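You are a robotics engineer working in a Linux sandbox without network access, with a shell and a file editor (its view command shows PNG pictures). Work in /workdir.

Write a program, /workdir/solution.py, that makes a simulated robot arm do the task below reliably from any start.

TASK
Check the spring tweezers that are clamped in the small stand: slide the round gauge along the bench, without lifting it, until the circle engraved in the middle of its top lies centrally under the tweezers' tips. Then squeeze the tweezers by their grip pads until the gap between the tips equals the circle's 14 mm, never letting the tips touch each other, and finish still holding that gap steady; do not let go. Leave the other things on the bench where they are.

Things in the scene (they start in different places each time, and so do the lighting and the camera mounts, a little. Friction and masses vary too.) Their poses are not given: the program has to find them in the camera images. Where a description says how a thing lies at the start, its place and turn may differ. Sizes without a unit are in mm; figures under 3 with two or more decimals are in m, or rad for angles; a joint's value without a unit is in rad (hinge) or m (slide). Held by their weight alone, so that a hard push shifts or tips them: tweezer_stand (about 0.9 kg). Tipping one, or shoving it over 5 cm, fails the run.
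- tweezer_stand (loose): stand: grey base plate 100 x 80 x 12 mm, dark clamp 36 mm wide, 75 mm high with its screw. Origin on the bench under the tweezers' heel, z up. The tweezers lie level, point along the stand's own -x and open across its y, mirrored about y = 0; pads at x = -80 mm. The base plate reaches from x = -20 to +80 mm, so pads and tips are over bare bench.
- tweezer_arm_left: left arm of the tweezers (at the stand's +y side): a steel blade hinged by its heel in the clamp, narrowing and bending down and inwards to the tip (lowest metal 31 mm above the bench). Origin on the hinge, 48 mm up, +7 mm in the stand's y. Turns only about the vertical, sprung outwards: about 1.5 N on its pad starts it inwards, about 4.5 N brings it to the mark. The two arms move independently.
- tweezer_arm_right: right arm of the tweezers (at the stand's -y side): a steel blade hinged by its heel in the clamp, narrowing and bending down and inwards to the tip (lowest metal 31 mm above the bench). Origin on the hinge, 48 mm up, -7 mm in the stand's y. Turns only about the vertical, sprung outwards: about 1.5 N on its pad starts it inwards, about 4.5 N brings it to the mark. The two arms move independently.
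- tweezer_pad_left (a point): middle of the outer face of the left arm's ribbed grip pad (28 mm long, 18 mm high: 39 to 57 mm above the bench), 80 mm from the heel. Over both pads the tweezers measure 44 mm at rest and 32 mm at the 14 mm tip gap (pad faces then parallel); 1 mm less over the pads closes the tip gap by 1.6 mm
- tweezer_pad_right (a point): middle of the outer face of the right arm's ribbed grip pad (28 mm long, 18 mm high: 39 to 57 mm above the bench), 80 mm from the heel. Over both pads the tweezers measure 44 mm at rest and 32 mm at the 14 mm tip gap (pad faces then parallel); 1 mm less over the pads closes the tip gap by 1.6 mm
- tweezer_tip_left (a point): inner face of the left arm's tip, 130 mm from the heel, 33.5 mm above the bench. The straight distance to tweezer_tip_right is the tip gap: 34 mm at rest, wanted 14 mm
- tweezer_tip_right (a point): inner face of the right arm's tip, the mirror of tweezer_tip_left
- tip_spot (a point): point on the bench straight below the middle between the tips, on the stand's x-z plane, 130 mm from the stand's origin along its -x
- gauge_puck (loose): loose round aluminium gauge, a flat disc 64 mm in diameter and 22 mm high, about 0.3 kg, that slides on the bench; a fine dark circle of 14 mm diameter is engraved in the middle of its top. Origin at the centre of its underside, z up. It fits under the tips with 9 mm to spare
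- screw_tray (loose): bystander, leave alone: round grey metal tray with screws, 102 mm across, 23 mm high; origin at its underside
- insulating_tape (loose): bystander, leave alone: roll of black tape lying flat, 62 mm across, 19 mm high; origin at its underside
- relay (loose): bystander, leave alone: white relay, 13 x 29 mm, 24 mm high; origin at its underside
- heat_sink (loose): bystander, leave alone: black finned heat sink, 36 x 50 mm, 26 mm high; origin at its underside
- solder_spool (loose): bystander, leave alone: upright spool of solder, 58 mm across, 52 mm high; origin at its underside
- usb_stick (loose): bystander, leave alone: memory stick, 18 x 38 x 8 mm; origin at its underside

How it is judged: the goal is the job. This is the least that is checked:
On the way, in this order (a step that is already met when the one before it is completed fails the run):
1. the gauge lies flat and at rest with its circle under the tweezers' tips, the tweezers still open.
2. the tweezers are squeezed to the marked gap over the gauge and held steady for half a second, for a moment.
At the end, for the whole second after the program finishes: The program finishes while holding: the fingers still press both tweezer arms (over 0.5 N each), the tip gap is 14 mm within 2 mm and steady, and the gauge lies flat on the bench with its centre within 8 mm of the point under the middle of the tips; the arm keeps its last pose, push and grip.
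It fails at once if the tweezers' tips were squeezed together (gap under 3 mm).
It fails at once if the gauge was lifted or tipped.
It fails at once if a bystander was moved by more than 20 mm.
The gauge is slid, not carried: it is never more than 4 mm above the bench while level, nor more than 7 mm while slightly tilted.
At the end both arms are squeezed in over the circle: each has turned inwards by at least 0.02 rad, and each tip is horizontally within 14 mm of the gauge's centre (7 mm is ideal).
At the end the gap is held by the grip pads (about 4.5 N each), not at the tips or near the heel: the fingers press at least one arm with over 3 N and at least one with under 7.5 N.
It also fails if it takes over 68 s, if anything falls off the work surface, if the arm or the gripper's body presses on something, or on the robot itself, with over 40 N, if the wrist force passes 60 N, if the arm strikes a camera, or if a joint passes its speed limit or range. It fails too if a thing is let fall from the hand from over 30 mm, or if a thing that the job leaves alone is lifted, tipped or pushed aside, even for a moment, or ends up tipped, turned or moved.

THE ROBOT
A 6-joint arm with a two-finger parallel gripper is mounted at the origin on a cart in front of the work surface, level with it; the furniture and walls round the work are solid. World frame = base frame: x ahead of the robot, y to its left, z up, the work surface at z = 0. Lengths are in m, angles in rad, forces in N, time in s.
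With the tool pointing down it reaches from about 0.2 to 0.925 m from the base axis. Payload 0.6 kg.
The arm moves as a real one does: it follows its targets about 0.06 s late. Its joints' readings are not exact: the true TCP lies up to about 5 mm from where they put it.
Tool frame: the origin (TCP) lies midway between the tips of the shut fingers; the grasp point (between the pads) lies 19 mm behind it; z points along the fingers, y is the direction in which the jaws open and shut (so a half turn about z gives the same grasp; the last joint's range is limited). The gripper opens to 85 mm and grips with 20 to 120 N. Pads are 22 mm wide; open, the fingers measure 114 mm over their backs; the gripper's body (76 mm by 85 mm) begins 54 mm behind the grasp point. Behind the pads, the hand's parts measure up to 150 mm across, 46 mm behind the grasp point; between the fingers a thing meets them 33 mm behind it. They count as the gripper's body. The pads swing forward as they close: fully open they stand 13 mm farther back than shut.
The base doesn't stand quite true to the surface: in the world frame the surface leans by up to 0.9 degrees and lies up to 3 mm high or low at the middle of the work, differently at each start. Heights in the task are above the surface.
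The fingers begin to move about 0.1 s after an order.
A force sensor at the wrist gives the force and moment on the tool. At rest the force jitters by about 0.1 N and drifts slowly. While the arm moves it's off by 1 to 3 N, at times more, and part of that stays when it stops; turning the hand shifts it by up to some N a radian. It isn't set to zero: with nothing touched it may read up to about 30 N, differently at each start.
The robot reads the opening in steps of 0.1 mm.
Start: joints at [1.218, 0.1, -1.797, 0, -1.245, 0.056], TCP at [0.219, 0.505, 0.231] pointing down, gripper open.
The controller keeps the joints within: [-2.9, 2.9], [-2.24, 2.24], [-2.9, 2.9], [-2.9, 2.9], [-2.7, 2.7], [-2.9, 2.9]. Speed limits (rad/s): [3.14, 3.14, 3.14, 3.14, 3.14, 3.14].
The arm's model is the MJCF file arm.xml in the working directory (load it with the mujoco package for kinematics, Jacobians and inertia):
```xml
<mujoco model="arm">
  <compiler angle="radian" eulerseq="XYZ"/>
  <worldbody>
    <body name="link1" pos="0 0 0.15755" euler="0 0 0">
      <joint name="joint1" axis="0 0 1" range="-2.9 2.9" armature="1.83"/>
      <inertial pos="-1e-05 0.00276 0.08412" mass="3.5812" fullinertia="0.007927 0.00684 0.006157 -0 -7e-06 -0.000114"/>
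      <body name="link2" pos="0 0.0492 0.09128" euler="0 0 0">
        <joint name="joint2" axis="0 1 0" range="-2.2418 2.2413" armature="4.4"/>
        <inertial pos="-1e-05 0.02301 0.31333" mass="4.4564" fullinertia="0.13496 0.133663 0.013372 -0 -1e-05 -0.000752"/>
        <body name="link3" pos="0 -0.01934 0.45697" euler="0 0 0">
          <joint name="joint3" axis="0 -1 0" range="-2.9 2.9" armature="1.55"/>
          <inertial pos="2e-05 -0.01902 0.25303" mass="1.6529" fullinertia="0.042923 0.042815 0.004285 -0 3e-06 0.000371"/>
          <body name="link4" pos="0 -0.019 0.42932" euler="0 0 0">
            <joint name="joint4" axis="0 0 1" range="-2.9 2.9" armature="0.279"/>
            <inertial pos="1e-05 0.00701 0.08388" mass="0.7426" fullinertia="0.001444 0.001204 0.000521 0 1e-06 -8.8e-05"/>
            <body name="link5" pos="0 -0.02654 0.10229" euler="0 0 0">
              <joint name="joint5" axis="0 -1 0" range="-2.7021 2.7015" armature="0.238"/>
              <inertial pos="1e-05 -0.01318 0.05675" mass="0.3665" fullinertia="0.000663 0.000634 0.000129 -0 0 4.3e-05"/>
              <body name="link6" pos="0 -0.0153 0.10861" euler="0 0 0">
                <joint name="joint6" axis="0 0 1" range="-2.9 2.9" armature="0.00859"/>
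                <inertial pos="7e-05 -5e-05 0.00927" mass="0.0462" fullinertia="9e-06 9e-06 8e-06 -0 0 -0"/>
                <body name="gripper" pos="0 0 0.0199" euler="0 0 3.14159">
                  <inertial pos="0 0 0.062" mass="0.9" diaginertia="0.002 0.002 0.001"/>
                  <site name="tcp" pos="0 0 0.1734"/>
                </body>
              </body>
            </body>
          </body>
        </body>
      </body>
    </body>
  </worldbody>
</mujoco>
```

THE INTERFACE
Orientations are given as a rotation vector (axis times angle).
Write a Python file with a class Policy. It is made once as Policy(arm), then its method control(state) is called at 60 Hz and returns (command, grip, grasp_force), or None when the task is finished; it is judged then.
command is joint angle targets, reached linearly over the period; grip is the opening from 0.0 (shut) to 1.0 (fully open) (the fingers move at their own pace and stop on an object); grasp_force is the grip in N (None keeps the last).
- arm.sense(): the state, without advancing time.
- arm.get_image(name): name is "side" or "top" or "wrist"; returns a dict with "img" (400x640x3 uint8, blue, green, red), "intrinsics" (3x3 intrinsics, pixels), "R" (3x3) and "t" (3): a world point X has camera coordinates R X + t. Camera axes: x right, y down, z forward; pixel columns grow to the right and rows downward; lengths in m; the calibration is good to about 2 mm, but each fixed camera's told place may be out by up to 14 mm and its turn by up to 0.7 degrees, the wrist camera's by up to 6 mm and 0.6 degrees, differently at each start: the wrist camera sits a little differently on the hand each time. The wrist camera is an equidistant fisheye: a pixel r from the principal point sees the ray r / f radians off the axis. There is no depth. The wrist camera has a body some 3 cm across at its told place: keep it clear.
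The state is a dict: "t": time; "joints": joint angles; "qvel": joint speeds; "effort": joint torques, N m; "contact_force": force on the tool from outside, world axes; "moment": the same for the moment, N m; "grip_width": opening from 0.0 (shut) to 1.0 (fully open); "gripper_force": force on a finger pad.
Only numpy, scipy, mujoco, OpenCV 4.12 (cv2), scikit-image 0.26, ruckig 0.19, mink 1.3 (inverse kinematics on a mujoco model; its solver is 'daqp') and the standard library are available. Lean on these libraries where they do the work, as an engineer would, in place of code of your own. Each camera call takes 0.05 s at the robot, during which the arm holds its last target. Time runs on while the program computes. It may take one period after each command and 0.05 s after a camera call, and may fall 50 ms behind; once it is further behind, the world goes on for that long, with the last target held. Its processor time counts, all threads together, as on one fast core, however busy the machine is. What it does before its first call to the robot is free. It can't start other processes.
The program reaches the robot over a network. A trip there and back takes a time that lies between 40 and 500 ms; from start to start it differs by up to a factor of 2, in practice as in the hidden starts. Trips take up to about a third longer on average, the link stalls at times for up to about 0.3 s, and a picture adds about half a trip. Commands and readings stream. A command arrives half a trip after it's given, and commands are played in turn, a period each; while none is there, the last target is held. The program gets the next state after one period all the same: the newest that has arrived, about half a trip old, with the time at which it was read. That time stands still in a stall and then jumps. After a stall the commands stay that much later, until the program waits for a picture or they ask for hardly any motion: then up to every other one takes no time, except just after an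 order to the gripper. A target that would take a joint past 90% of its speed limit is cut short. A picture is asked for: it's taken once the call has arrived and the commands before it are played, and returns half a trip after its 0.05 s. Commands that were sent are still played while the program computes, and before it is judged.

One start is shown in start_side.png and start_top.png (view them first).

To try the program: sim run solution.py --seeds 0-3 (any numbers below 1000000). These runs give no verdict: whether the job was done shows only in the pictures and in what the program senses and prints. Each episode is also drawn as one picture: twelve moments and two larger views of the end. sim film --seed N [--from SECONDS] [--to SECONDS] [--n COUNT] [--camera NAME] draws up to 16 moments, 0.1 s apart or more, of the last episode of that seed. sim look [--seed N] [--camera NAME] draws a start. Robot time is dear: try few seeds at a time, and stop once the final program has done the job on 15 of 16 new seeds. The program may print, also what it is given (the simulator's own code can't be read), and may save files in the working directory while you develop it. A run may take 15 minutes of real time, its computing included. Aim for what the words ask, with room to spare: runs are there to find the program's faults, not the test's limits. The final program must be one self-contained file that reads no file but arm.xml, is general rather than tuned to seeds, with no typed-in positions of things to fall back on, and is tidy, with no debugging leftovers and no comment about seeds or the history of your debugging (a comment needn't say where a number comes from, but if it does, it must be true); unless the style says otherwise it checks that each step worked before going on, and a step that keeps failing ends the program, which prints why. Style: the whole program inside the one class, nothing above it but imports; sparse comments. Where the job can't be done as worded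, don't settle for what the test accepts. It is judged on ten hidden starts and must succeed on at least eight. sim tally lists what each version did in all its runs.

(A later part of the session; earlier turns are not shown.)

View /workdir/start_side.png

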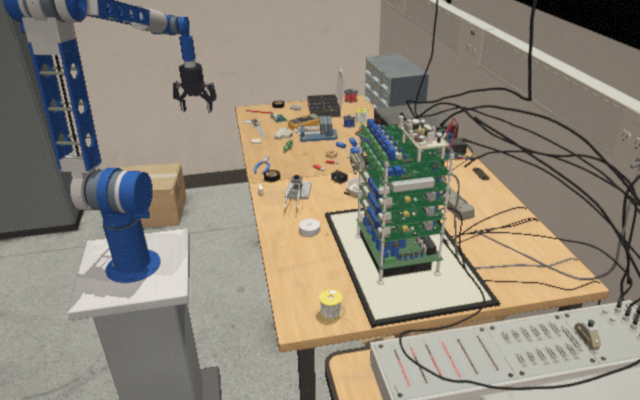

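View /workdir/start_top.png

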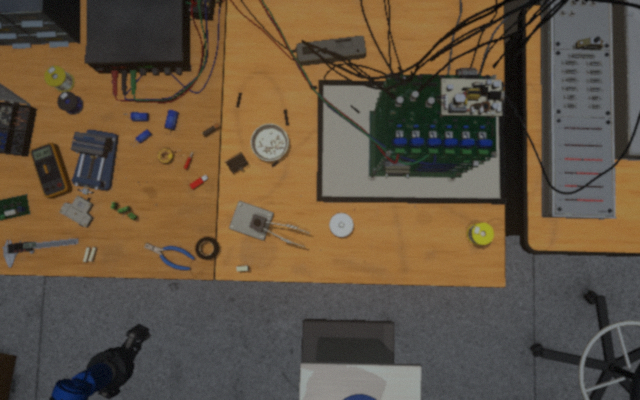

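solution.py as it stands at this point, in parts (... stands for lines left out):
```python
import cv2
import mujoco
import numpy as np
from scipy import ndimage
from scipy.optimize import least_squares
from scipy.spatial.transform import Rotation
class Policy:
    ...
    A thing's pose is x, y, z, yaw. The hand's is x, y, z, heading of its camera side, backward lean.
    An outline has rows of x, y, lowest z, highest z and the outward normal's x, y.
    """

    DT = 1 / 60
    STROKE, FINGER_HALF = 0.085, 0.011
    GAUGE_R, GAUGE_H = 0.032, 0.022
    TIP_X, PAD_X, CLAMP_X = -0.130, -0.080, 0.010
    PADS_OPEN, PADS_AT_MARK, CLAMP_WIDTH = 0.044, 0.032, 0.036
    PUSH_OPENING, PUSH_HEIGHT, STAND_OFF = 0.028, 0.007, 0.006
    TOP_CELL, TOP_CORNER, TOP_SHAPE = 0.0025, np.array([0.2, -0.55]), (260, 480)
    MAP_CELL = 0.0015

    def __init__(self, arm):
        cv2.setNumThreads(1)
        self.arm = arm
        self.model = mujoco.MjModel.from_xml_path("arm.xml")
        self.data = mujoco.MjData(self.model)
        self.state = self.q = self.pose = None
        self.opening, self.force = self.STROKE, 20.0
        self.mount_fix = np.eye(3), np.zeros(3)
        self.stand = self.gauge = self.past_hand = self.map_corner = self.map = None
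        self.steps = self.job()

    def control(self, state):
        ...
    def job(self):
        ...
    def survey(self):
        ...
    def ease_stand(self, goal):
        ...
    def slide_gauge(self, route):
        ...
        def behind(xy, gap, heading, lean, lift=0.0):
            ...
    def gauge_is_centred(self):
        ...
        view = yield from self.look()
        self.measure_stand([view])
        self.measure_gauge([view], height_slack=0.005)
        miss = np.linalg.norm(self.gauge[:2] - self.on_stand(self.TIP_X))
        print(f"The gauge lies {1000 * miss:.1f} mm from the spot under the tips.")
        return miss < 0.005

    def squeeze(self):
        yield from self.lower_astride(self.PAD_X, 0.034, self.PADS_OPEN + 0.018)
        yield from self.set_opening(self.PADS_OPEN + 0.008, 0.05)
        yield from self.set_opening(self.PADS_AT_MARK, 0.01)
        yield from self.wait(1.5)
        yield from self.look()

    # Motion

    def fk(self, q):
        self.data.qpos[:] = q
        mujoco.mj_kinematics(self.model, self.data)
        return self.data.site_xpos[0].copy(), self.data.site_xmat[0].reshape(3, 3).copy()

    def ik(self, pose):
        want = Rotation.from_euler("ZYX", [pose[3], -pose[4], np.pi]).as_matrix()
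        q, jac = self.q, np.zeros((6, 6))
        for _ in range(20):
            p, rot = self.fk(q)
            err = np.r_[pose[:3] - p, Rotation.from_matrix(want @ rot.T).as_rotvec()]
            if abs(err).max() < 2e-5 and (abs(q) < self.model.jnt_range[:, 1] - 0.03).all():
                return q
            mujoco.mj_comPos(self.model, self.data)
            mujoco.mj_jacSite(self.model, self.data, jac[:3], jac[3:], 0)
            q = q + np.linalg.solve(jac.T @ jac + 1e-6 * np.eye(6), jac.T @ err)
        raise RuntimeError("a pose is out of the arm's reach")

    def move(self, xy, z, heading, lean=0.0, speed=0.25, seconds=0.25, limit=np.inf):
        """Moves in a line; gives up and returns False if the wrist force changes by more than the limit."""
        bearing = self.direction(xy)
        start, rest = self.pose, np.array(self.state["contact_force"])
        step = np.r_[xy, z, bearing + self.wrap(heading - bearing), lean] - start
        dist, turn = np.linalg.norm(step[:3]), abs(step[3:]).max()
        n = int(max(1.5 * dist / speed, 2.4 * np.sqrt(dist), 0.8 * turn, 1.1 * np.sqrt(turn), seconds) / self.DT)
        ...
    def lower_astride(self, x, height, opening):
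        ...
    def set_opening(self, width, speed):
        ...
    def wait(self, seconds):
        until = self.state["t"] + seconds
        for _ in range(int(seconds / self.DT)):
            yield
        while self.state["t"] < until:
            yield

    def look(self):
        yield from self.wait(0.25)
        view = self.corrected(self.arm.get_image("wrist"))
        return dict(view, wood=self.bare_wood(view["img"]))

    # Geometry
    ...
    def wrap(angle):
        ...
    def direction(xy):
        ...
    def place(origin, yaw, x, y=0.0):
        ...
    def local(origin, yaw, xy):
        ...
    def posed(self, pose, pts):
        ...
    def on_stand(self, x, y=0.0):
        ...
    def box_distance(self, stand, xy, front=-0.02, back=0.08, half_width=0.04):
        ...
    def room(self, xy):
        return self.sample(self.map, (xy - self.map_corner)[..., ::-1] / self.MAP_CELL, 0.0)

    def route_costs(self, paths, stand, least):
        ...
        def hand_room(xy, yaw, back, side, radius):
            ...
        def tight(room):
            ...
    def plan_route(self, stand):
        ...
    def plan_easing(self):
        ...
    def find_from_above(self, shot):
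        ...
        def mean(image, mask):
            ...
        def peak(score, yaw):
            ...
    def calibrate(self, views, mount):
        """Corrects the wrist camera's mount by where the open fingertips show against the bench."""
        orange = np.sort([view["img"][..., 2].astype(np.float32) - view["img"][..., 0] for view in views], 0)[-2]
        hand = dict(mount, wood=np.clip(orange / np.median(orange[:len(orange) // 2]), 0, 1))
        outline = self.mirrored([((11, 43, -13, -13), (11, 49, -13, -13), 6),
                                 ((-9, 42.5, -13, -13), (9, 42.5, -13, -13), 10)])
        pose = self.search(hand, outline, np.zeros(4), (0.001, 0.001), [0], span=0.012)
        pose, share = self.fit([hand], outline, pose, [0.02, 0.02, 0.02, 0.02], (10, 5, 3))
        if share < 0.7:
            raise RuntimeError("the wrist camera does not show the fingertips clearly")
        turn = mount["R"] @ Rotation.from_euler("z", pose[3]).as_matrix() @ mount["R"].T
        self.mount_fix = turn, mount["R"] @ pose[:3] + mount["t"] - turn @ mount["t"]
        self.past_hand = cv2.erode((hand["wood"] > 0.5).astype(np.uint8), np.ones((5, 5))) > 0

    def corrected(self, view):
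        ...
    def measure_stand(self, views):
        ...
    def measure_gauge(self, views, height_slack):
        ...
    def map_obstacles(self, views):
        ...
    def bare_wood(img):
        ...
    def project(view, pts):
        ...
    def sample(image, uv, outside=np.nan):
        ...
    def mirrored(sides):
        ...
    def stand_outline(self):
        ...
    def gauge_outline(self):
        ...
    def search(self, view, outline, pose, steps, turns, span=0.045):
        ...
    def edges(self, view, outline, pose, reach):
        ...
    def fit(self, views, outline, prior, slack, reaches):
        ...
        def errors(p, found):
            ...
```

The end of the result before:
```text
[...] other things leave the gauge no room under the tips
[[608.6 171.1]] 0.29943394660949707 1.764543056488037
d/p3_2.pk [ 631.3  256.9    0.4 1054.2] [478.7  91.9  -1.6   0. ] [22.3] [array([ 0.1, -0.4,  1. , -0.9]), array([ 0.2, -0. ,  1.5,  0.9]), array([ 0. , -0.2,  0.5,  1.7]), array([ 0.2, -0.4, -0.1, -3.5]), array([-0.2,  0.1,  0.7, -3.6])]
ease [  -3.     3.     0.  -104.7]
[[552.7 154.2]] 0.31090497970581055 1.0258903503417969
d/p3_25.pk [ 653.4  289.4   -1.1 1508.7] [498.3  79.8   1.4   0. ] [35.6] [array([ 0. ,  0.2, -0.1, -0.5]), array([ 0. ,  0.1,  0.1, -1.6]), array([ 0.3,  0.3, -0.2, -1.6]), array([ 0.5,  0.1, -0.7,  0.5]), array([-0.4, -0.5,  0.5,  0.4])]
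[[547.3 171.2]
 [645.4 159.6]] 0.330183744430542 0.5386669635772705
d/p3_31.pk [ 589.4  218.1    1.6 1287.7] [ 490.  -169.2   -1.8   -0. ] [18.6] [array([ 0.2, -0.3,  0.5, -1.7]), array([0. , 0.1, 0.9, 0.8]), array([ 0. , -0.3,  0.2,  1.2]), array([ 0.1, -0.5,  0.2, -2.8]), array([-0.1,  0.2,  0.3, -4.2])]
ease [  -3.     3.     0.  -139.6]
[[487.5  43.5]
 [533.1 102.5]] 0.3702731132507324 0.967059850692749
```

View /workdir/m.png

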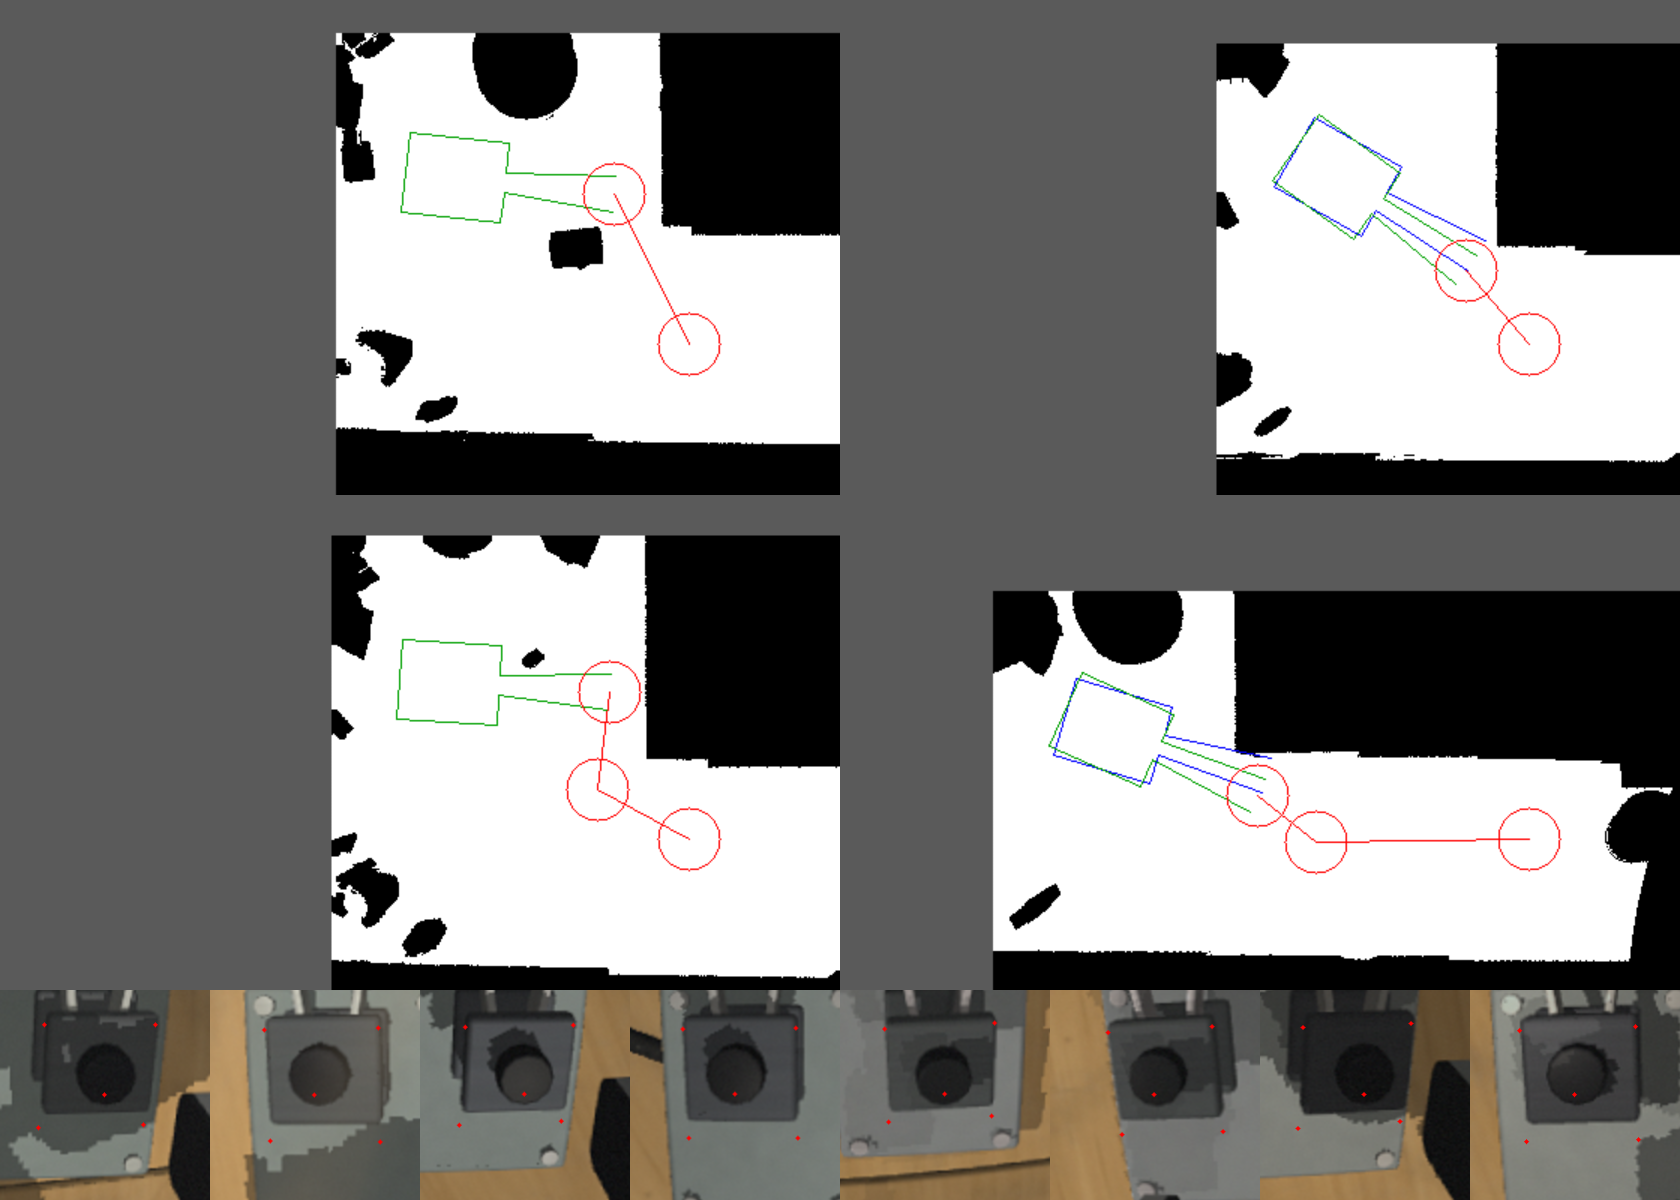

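```bash
cd /workdir; sed -i 's/-0.130, -0.080, 0.010/-0.130, -0.080, 0.005/' solution.py
cat > wrap.txt <<'E'

import pickle
Base=Policy
np.set_printoptions(precision=1,suppress=True,linewidth=170)
class Policy(Base):
    def __init__(s,arm):
        super().__init__(arm);s.V=[];s.T=[]
    def control(s,st):
        r=super().control(st)
        s.T.append(np.r_[st['t'],s.pose,st['contact_force'],s.opening*1e3,st['grip_width']*85,st['gripper_force']])
        if r is None: pickle.dump(dict(V=s.V,T=np.array(s.T),**{k:getattr(s,k) for k in('stand','gauge','map','map_corner','past_hand','mount_fix')}),open('d/last.pk','wb'))
        return r
    def look(s):
        v=yield from super().look();s.V.append(dict(v,time=s.state['t'],pose=s.pose));return v
    def fit(s,v,o,prior,*a):
        p,sh=super().fit(v,o,prior,*a);print(round(s.state['t'],1),len(o),p*1e3,(p-prior)*1e3,round(sh,2));return p,sh
    def plan_route(s,st):
        r=super().plan_route(st);print('route',None if r is None else (r*1e3).ravel());return r
E
cat > dev.sh <<'E'
cat solution.py wrap.txt > dev.py
for s in "$@"; do sim run dev.py --seeds $s; mv d/last.pk d/r_$s.pk; done
python3 - "$@" <<'F'
import sys,pickle,cv2,numpy as np
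rows=[]
for s in sys.argv[1:]:
    l=pickle.load(open(f'd/r_{s}.pk','rb'));V=l['V'];T=l['T']
    rows.append(np.hstack([v['img'] for v in V[-3:]]))
    g=np.full((200,1920,3),255,np.uint8)
    for y in range(0,200,25):g[y]=220
    for t in range(0,60,5):cv2.putText(g,str(t),(t*35,195),0,.4,0)
    for k,c in((6,(0,0,255)),(7,(0,160,0)),(8,(255,0,0)),(11,(0,0,0))):cv2.polylines(g,[np.c_[T[:,0]*35,100-5*(T[:,k]-T[0,k])].astype(np.int32)],False,c)
    rows.append(g)
cv2.imwrite('m.png',np.vstack(rows))
F
E
rm m.png; bash dev.sh 0 31
```

View /workdir/m.png

```text
seed 0: ran (30.43 s, 1.0 s of it while the program computed)
  peaks (forces smoothed over 0.04 s; joint_speed as a share of its limit): {'wrist_N': 8.73, 'joint_speed': 0.59}
  printed:
    10.8 32 [-4.5  2.8 -3.2 -7.3] [ 2.5 -0.2 -3.2 -7.3] 1.0
    10.8 128 [ 567.5  306.     3.4 1137.3] [  1.6  -1.4   3.4 -14.6] 0.79
    10.8 67 [490.2  62.4   2.8   0. ] [-1.8 -0.1  2.8  0. ] 1.0
    route [512.9 188.1]
    17.4 67 [511.5 181.1   2.6  -0. ] [ 0.   0.9 -0.6 -0. ] 0.87
    18.3 67 [512.9 188.1   2.8  -0. ] [ 0.1  1.  -0.5 -0. ] 0.87
    22.4 128 [ 567.4  305.9    4.  1136.1] [-0.1 -0.2  0.6 -1.2] 0.53
    22.4 67 [511.6 185.4   3.4   0. ] [-1.3 -2.7  0.7  0. ] 0.96
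    The gauge lies 2.8 mm from the spot under the tips.
seed 0 drawn, picture: /workdir/pics/film_10_0.png
1 run
seed 31: ran (43.98 s, 0.76 s of it while the program computed)
  peaks (forces smoothed over 0.04 s; joint_speed as a share of its limit): {'wrist_N': 6.97, 'joint_speed': 0.7}
  printed:
    11.1 32 [ 1.9  5.2 -2.3  9.1] [ 1.9 -0.8 -2.3  9.1] 1.0
    11.1 128 [ 589.4  218.1    1.5 1287.6] [-1.7 -1.1  1.5  4.8] 0.73
    11.1 67 [ 489.9 -169.2   -1.6   -0. ] [-0.1 -0.2 -1.6 -0. ] 1.0
    route None
    route [522.   78.6 533.1 102.5]
    21.0 128 [ 586.2  221.     1.8 1147.1] [-0.2 -0.1  0.2 -0.9] 0.71
    No room for the gauge under the tips: eased the stand by 4 mm and 8 degrees.
    route [521.8  78.5 532.7 102.5]
    29.7 67 [521.8  79.4  -0.3  -0. ] [ 0.   0.9 -1.2 -0. ] 0.91
    31.3 67 [530.5  96.4  -0.   -0. ] [ 1.2  1.2 -1.3 -0. ] 0.85
    32.2 67 [532.9 101.7   0.   -0. ] [ 0.8  0.6 -1.3 -0. ] 0.87
    36.0 128 [ 586.5  221.4    1.3 1146.5] [ 0.3  0.4 -0.5 -0.6] 0.52
    36.0 67 [531.1  99.7   0.2  -0. ] [-1.8 -2.   0.2 -0. ] 0.96
    The gauge lies 3.8 mm from the spot under the tips.
seed 31 drawn, picture: /workdir/pics/film_11_31.png
1 run
```

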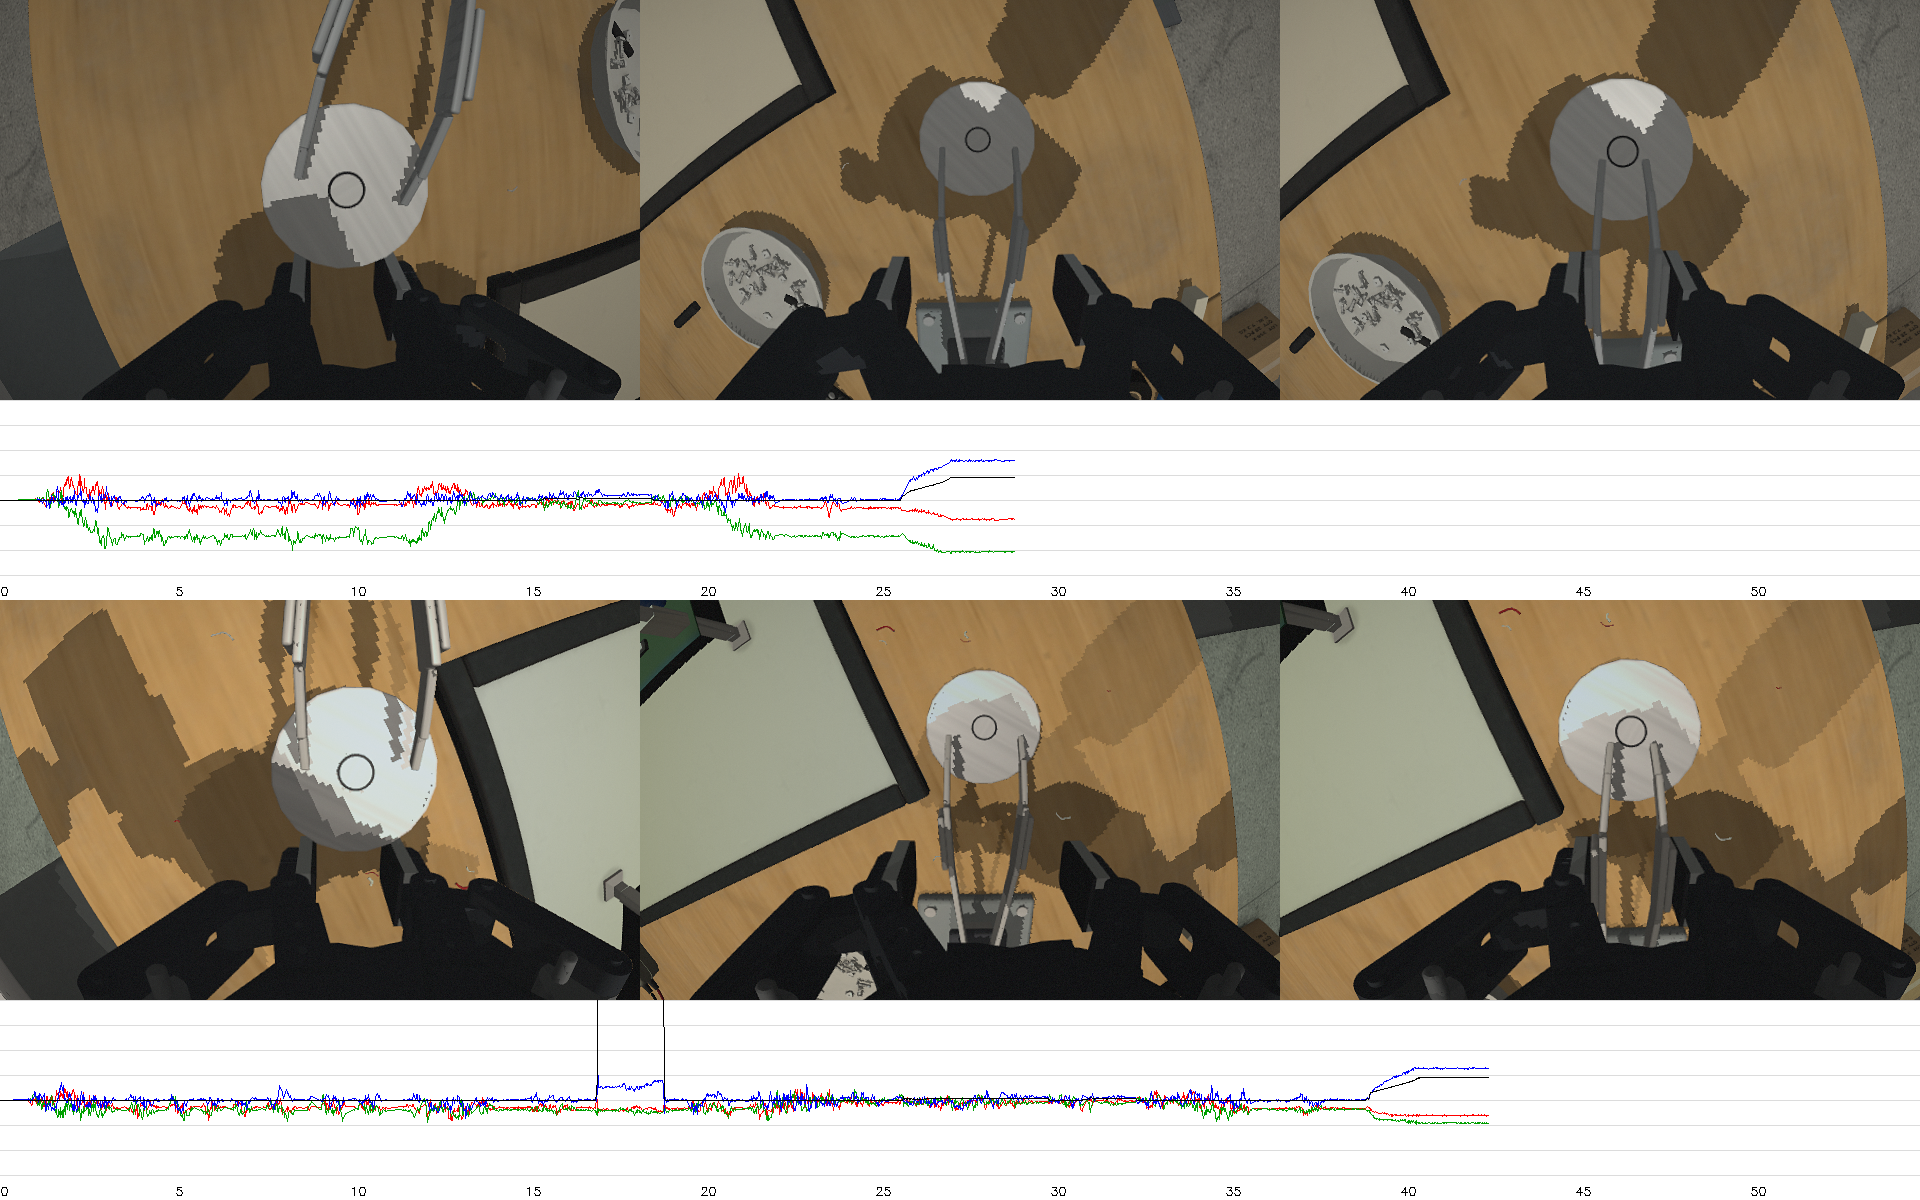

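```bash
cd /workdir; python3 - <<'E'
s=open('solution.py').read()
s=s.replace('''[((11, 43, -13, -13), (11, 49, -13, -13), 6),
                                 ((-9, 42.5, -13, -13), (9, 42.5, -13, -13), 10)]''','''[((9.6, 43, -15, -15), (9.6, 49, -15, -15), 6),
                                 ((-10, 42.5, -15, -15), (8, 42.5, -15, -15), 10)]''')
a=s.index('    def squeeze(');b=s.index('    # Motion')
s=s[:a]+'''    def squeeze(self):
        yield from self.lower_astride(self.PAD_X, 0.033, self.PADS_OPEN + 0.018)
        yield from self.set_opening(self.PADS_OPEN + 0.008, 0.05)
        rest = (yield from self.readings("contact_force", 0.2)).mean(0)

        # The hand rises as the fingers swing forward and follows the pads' arc, so as not to drag on the stand.
        start, follow = self.pose, np.r_[self.on_stand(-0.0009) - self.stand[:2], 0.0017, 0, 0]
        for self.opening in np.linspace(self.opening, self.PADS_AT_MARK, 130):
            self.pose = start + follow * np.interp(self.opening, [self.PADS_AT_MARK, self.PADS_OPEN + 0.001], [1, 0])
            self.q = self.ik(self.pose)
            yield

        # The two springs push back equally once the hand is midway between them.
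        for _ in range(4):
            yield from self.wait(0.5)
            push = (yield from self.readings("contact_force", 0.2)).mean(0) - rest
            aside = self.local((0, 0), self.pose[3], push)[1]
            if abs(aside) < 1.2:
                break
            yield from self.move(self.place(self.pose, self.pose[3], 0, 0.0004 * np.sign(aside)), *self.pose[2:])

        width = self.STROKE * (yield from self.readings("grip_width", 1.0))
        force = (yield from self.readings("gripper_force", 0.5)).mean()
        report = f"{1000 * width.mean():.1f} mm over the pads, {force:.1f} N on a pad, {aside:.1f} N sideways"
        if abs(width - self.PADS_AT_MARK).max() > 0.0006 or not 3 < force < 7.5 or abs(aside) > 2.5:
            raise RuntimeError("the tweezers are not held at the mark: " + report)
        print("Holding the tweezers at the mark:", report)

'''+s[b:]
s=s.replace('''    def look(self):''','''    def readings(self, name, seconds):
        values = []
        for _ in self.wait(seconds):
            values.append(self.state[name])
            yield
        return np.array(values)

    def look(self):''')
open('solution.py','w').write(s)
open('wrap.txt','a').write('''    def squeeze(s):
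        yield from super().squeeze()
        yield from s.look()
''')
E
rm m.png; bash dev.sh 25 4 28
```

View /workdir/m.png

```text
seed 25: ran (34.4 s, 1.02 s of it while the program computed)
  peaks (forces smoothed over 0.04 s; joint_speed as a share of its limit): {'wrist_N': 2.5, 'joint_speed': 0.58}
  printed:
    11.0 32 [-2.5 -2.8 -0.  -6. ] [ 0.5  0.2 -0.  -6. ] 1.0
    11.0 128 [ 653.6  290.7    1.  1508.8] [ 1.5 -1.7  1.  -9.7] 0.8
    11.0 67 [499.5  80.6   3.2   0. ] [-3.  -0.4  3.2  0. ] 1.0
    route [549.9 178.3 645.5 161. ]
    17.7 67 [550.5 177.8   1.9   0. ] [ 0.7 -0.5 -0.3  0. ] 0.94
    22.0 67 [636.3 162.6   1.1   0. ] [-1.3  0.2 -0.4 -0. ] 0.9
    23.1 67 [645.5 161.    1.    0. ] [-1.3  0.2 -0.5 -0. ] 0.82
    25.8 128 [ 653.5  290.     1.8 1507.7] [-0.1 -0.7  0.8 -1.1] 0.52
    25.8 67 [645.6 160.4   1.4   0. ] [ 0.1 -0.6  0.4  0. ] 0.94
    The gauge lies 0.3 mm from the spot under the tips.
    Holding the tweezers at the mark: 32.1 mm over the pads, 4.2 N on a pad, -0.4 N sideways
seed 25 drawn, picture: /workdir/pics/film_12_25.png
1 run
seed 4: ran (39.78 s, 0.84 s of it while the program computed)
  peaks (forces smoothed over 0.04 s; joint_speed as a share of its limit): {'wrist_N': 3.35, 'joint_speed': 0.62}
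  printed:
    10.6 32 [ 1.3  1.   5.3 -7.6] [-1.7 -0.   5.3 -7.6] 1.0
    10.6 128 [ 627.1  332.7    4.  1747. ] [ 0.3  0.3  4.  -7.1] 0.59
    10.6 67 [515.6 120.9   5.1  -0. ] [-2.4 -0.1  5.1 -0. ] 1.0
    route None
    route [548.3 157.8 609.2 203. ]
    19.9 128 [ 618.7  332.5    4.4 1499.8] [ 0.6 -0.3  0.5 -2.8] 0.73
    No room for the gauge under the tips: eased the stand by 8 mm and 14 degrees.
    route [548.4 157.7 609.5 202.8]
    24.6 67 [548.8 157.2   4.2  -0. ] [ 0.4 -0.5 -0.7 -0. ] 0.93
    26.9 67 [601.5 197.5   3.8  -0. ] [-1.5 -0.5 -0.8  0. ] 0.96
    28.0 67 [609.2 203.1   3.7  -0. ] [-1.5 -0.6 -0.9 -0. ] 0.96
    31.1 128 [ 618.6  332.1    4.7 1500.3] [-0.1 -0.4  0.3  0.5] 0.51
    31.1 67 [609.1 203.6   4.2  -0. ] [-0.1  0.5  0.5  0. ] 0.96
    The gauge lies 1.2 mm from the spot under the tips.
    Holding the tweezers at the mark: 32.1 mm over the pads, 4.1 N on a pad, 0.1 N sideways
seed 4 drawn, picture: /workdir/pics/film_13_4.png
1 run
seed 28: ran (37.56 s, 1.12 s of it while the program computed)
  peaks (forces smoothed over 0.04 s; joint_speed as a share of its limit): {'wrist_N': 2.88, 'joint_speed': 0.68}
  printed:
    11.6 32 [ 2.8 -1.6  2.7  1.5] [0.8 0.4 2.7 1.5] 1.0
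    11.6 128 [ 571.3  393.1    5.6 1692.1] [ 0.1  0.6  5.6 -9.6] 0.8
    11.6 67 [ 495.2 -112.3    5.2    0. ] [-2.8  1.7  5.2  0. ] 1.0
    route [503.5 105.  587.  264.1]
    19.9 67 [503.2 104.5   4.2   0. ] [-0.4 -0.5 -1.2 -0. ] 0.94
    24.3 67 [582.4 255.5   5.4   0. ] [-0.9 -1.5 -0.2  0. ] 0.9
    25.4 67 [587.  264.2   5.5   0. ] [-0.8 -1.4 -0.1  0. ] 0.91
    28.9 128 [ 571.8  392.3    6.5 1691.1] [ 0.5 -0.8  0.8 -1. ] 0.52
    28.9 67 [586.7 263.7   5.9   0. ] [-0.3 -0.5  0.4  0. ] 0.94
    The gauge lies 0.8 mm from the spot under the tips.
    Holding the tweezers at the mark: 32.1 mm over the pads, 4.3 N on a pad, -0.2 N sideways
seed 28 drawn, picture: /workdir/pics/film_14_28.png
1 run
```

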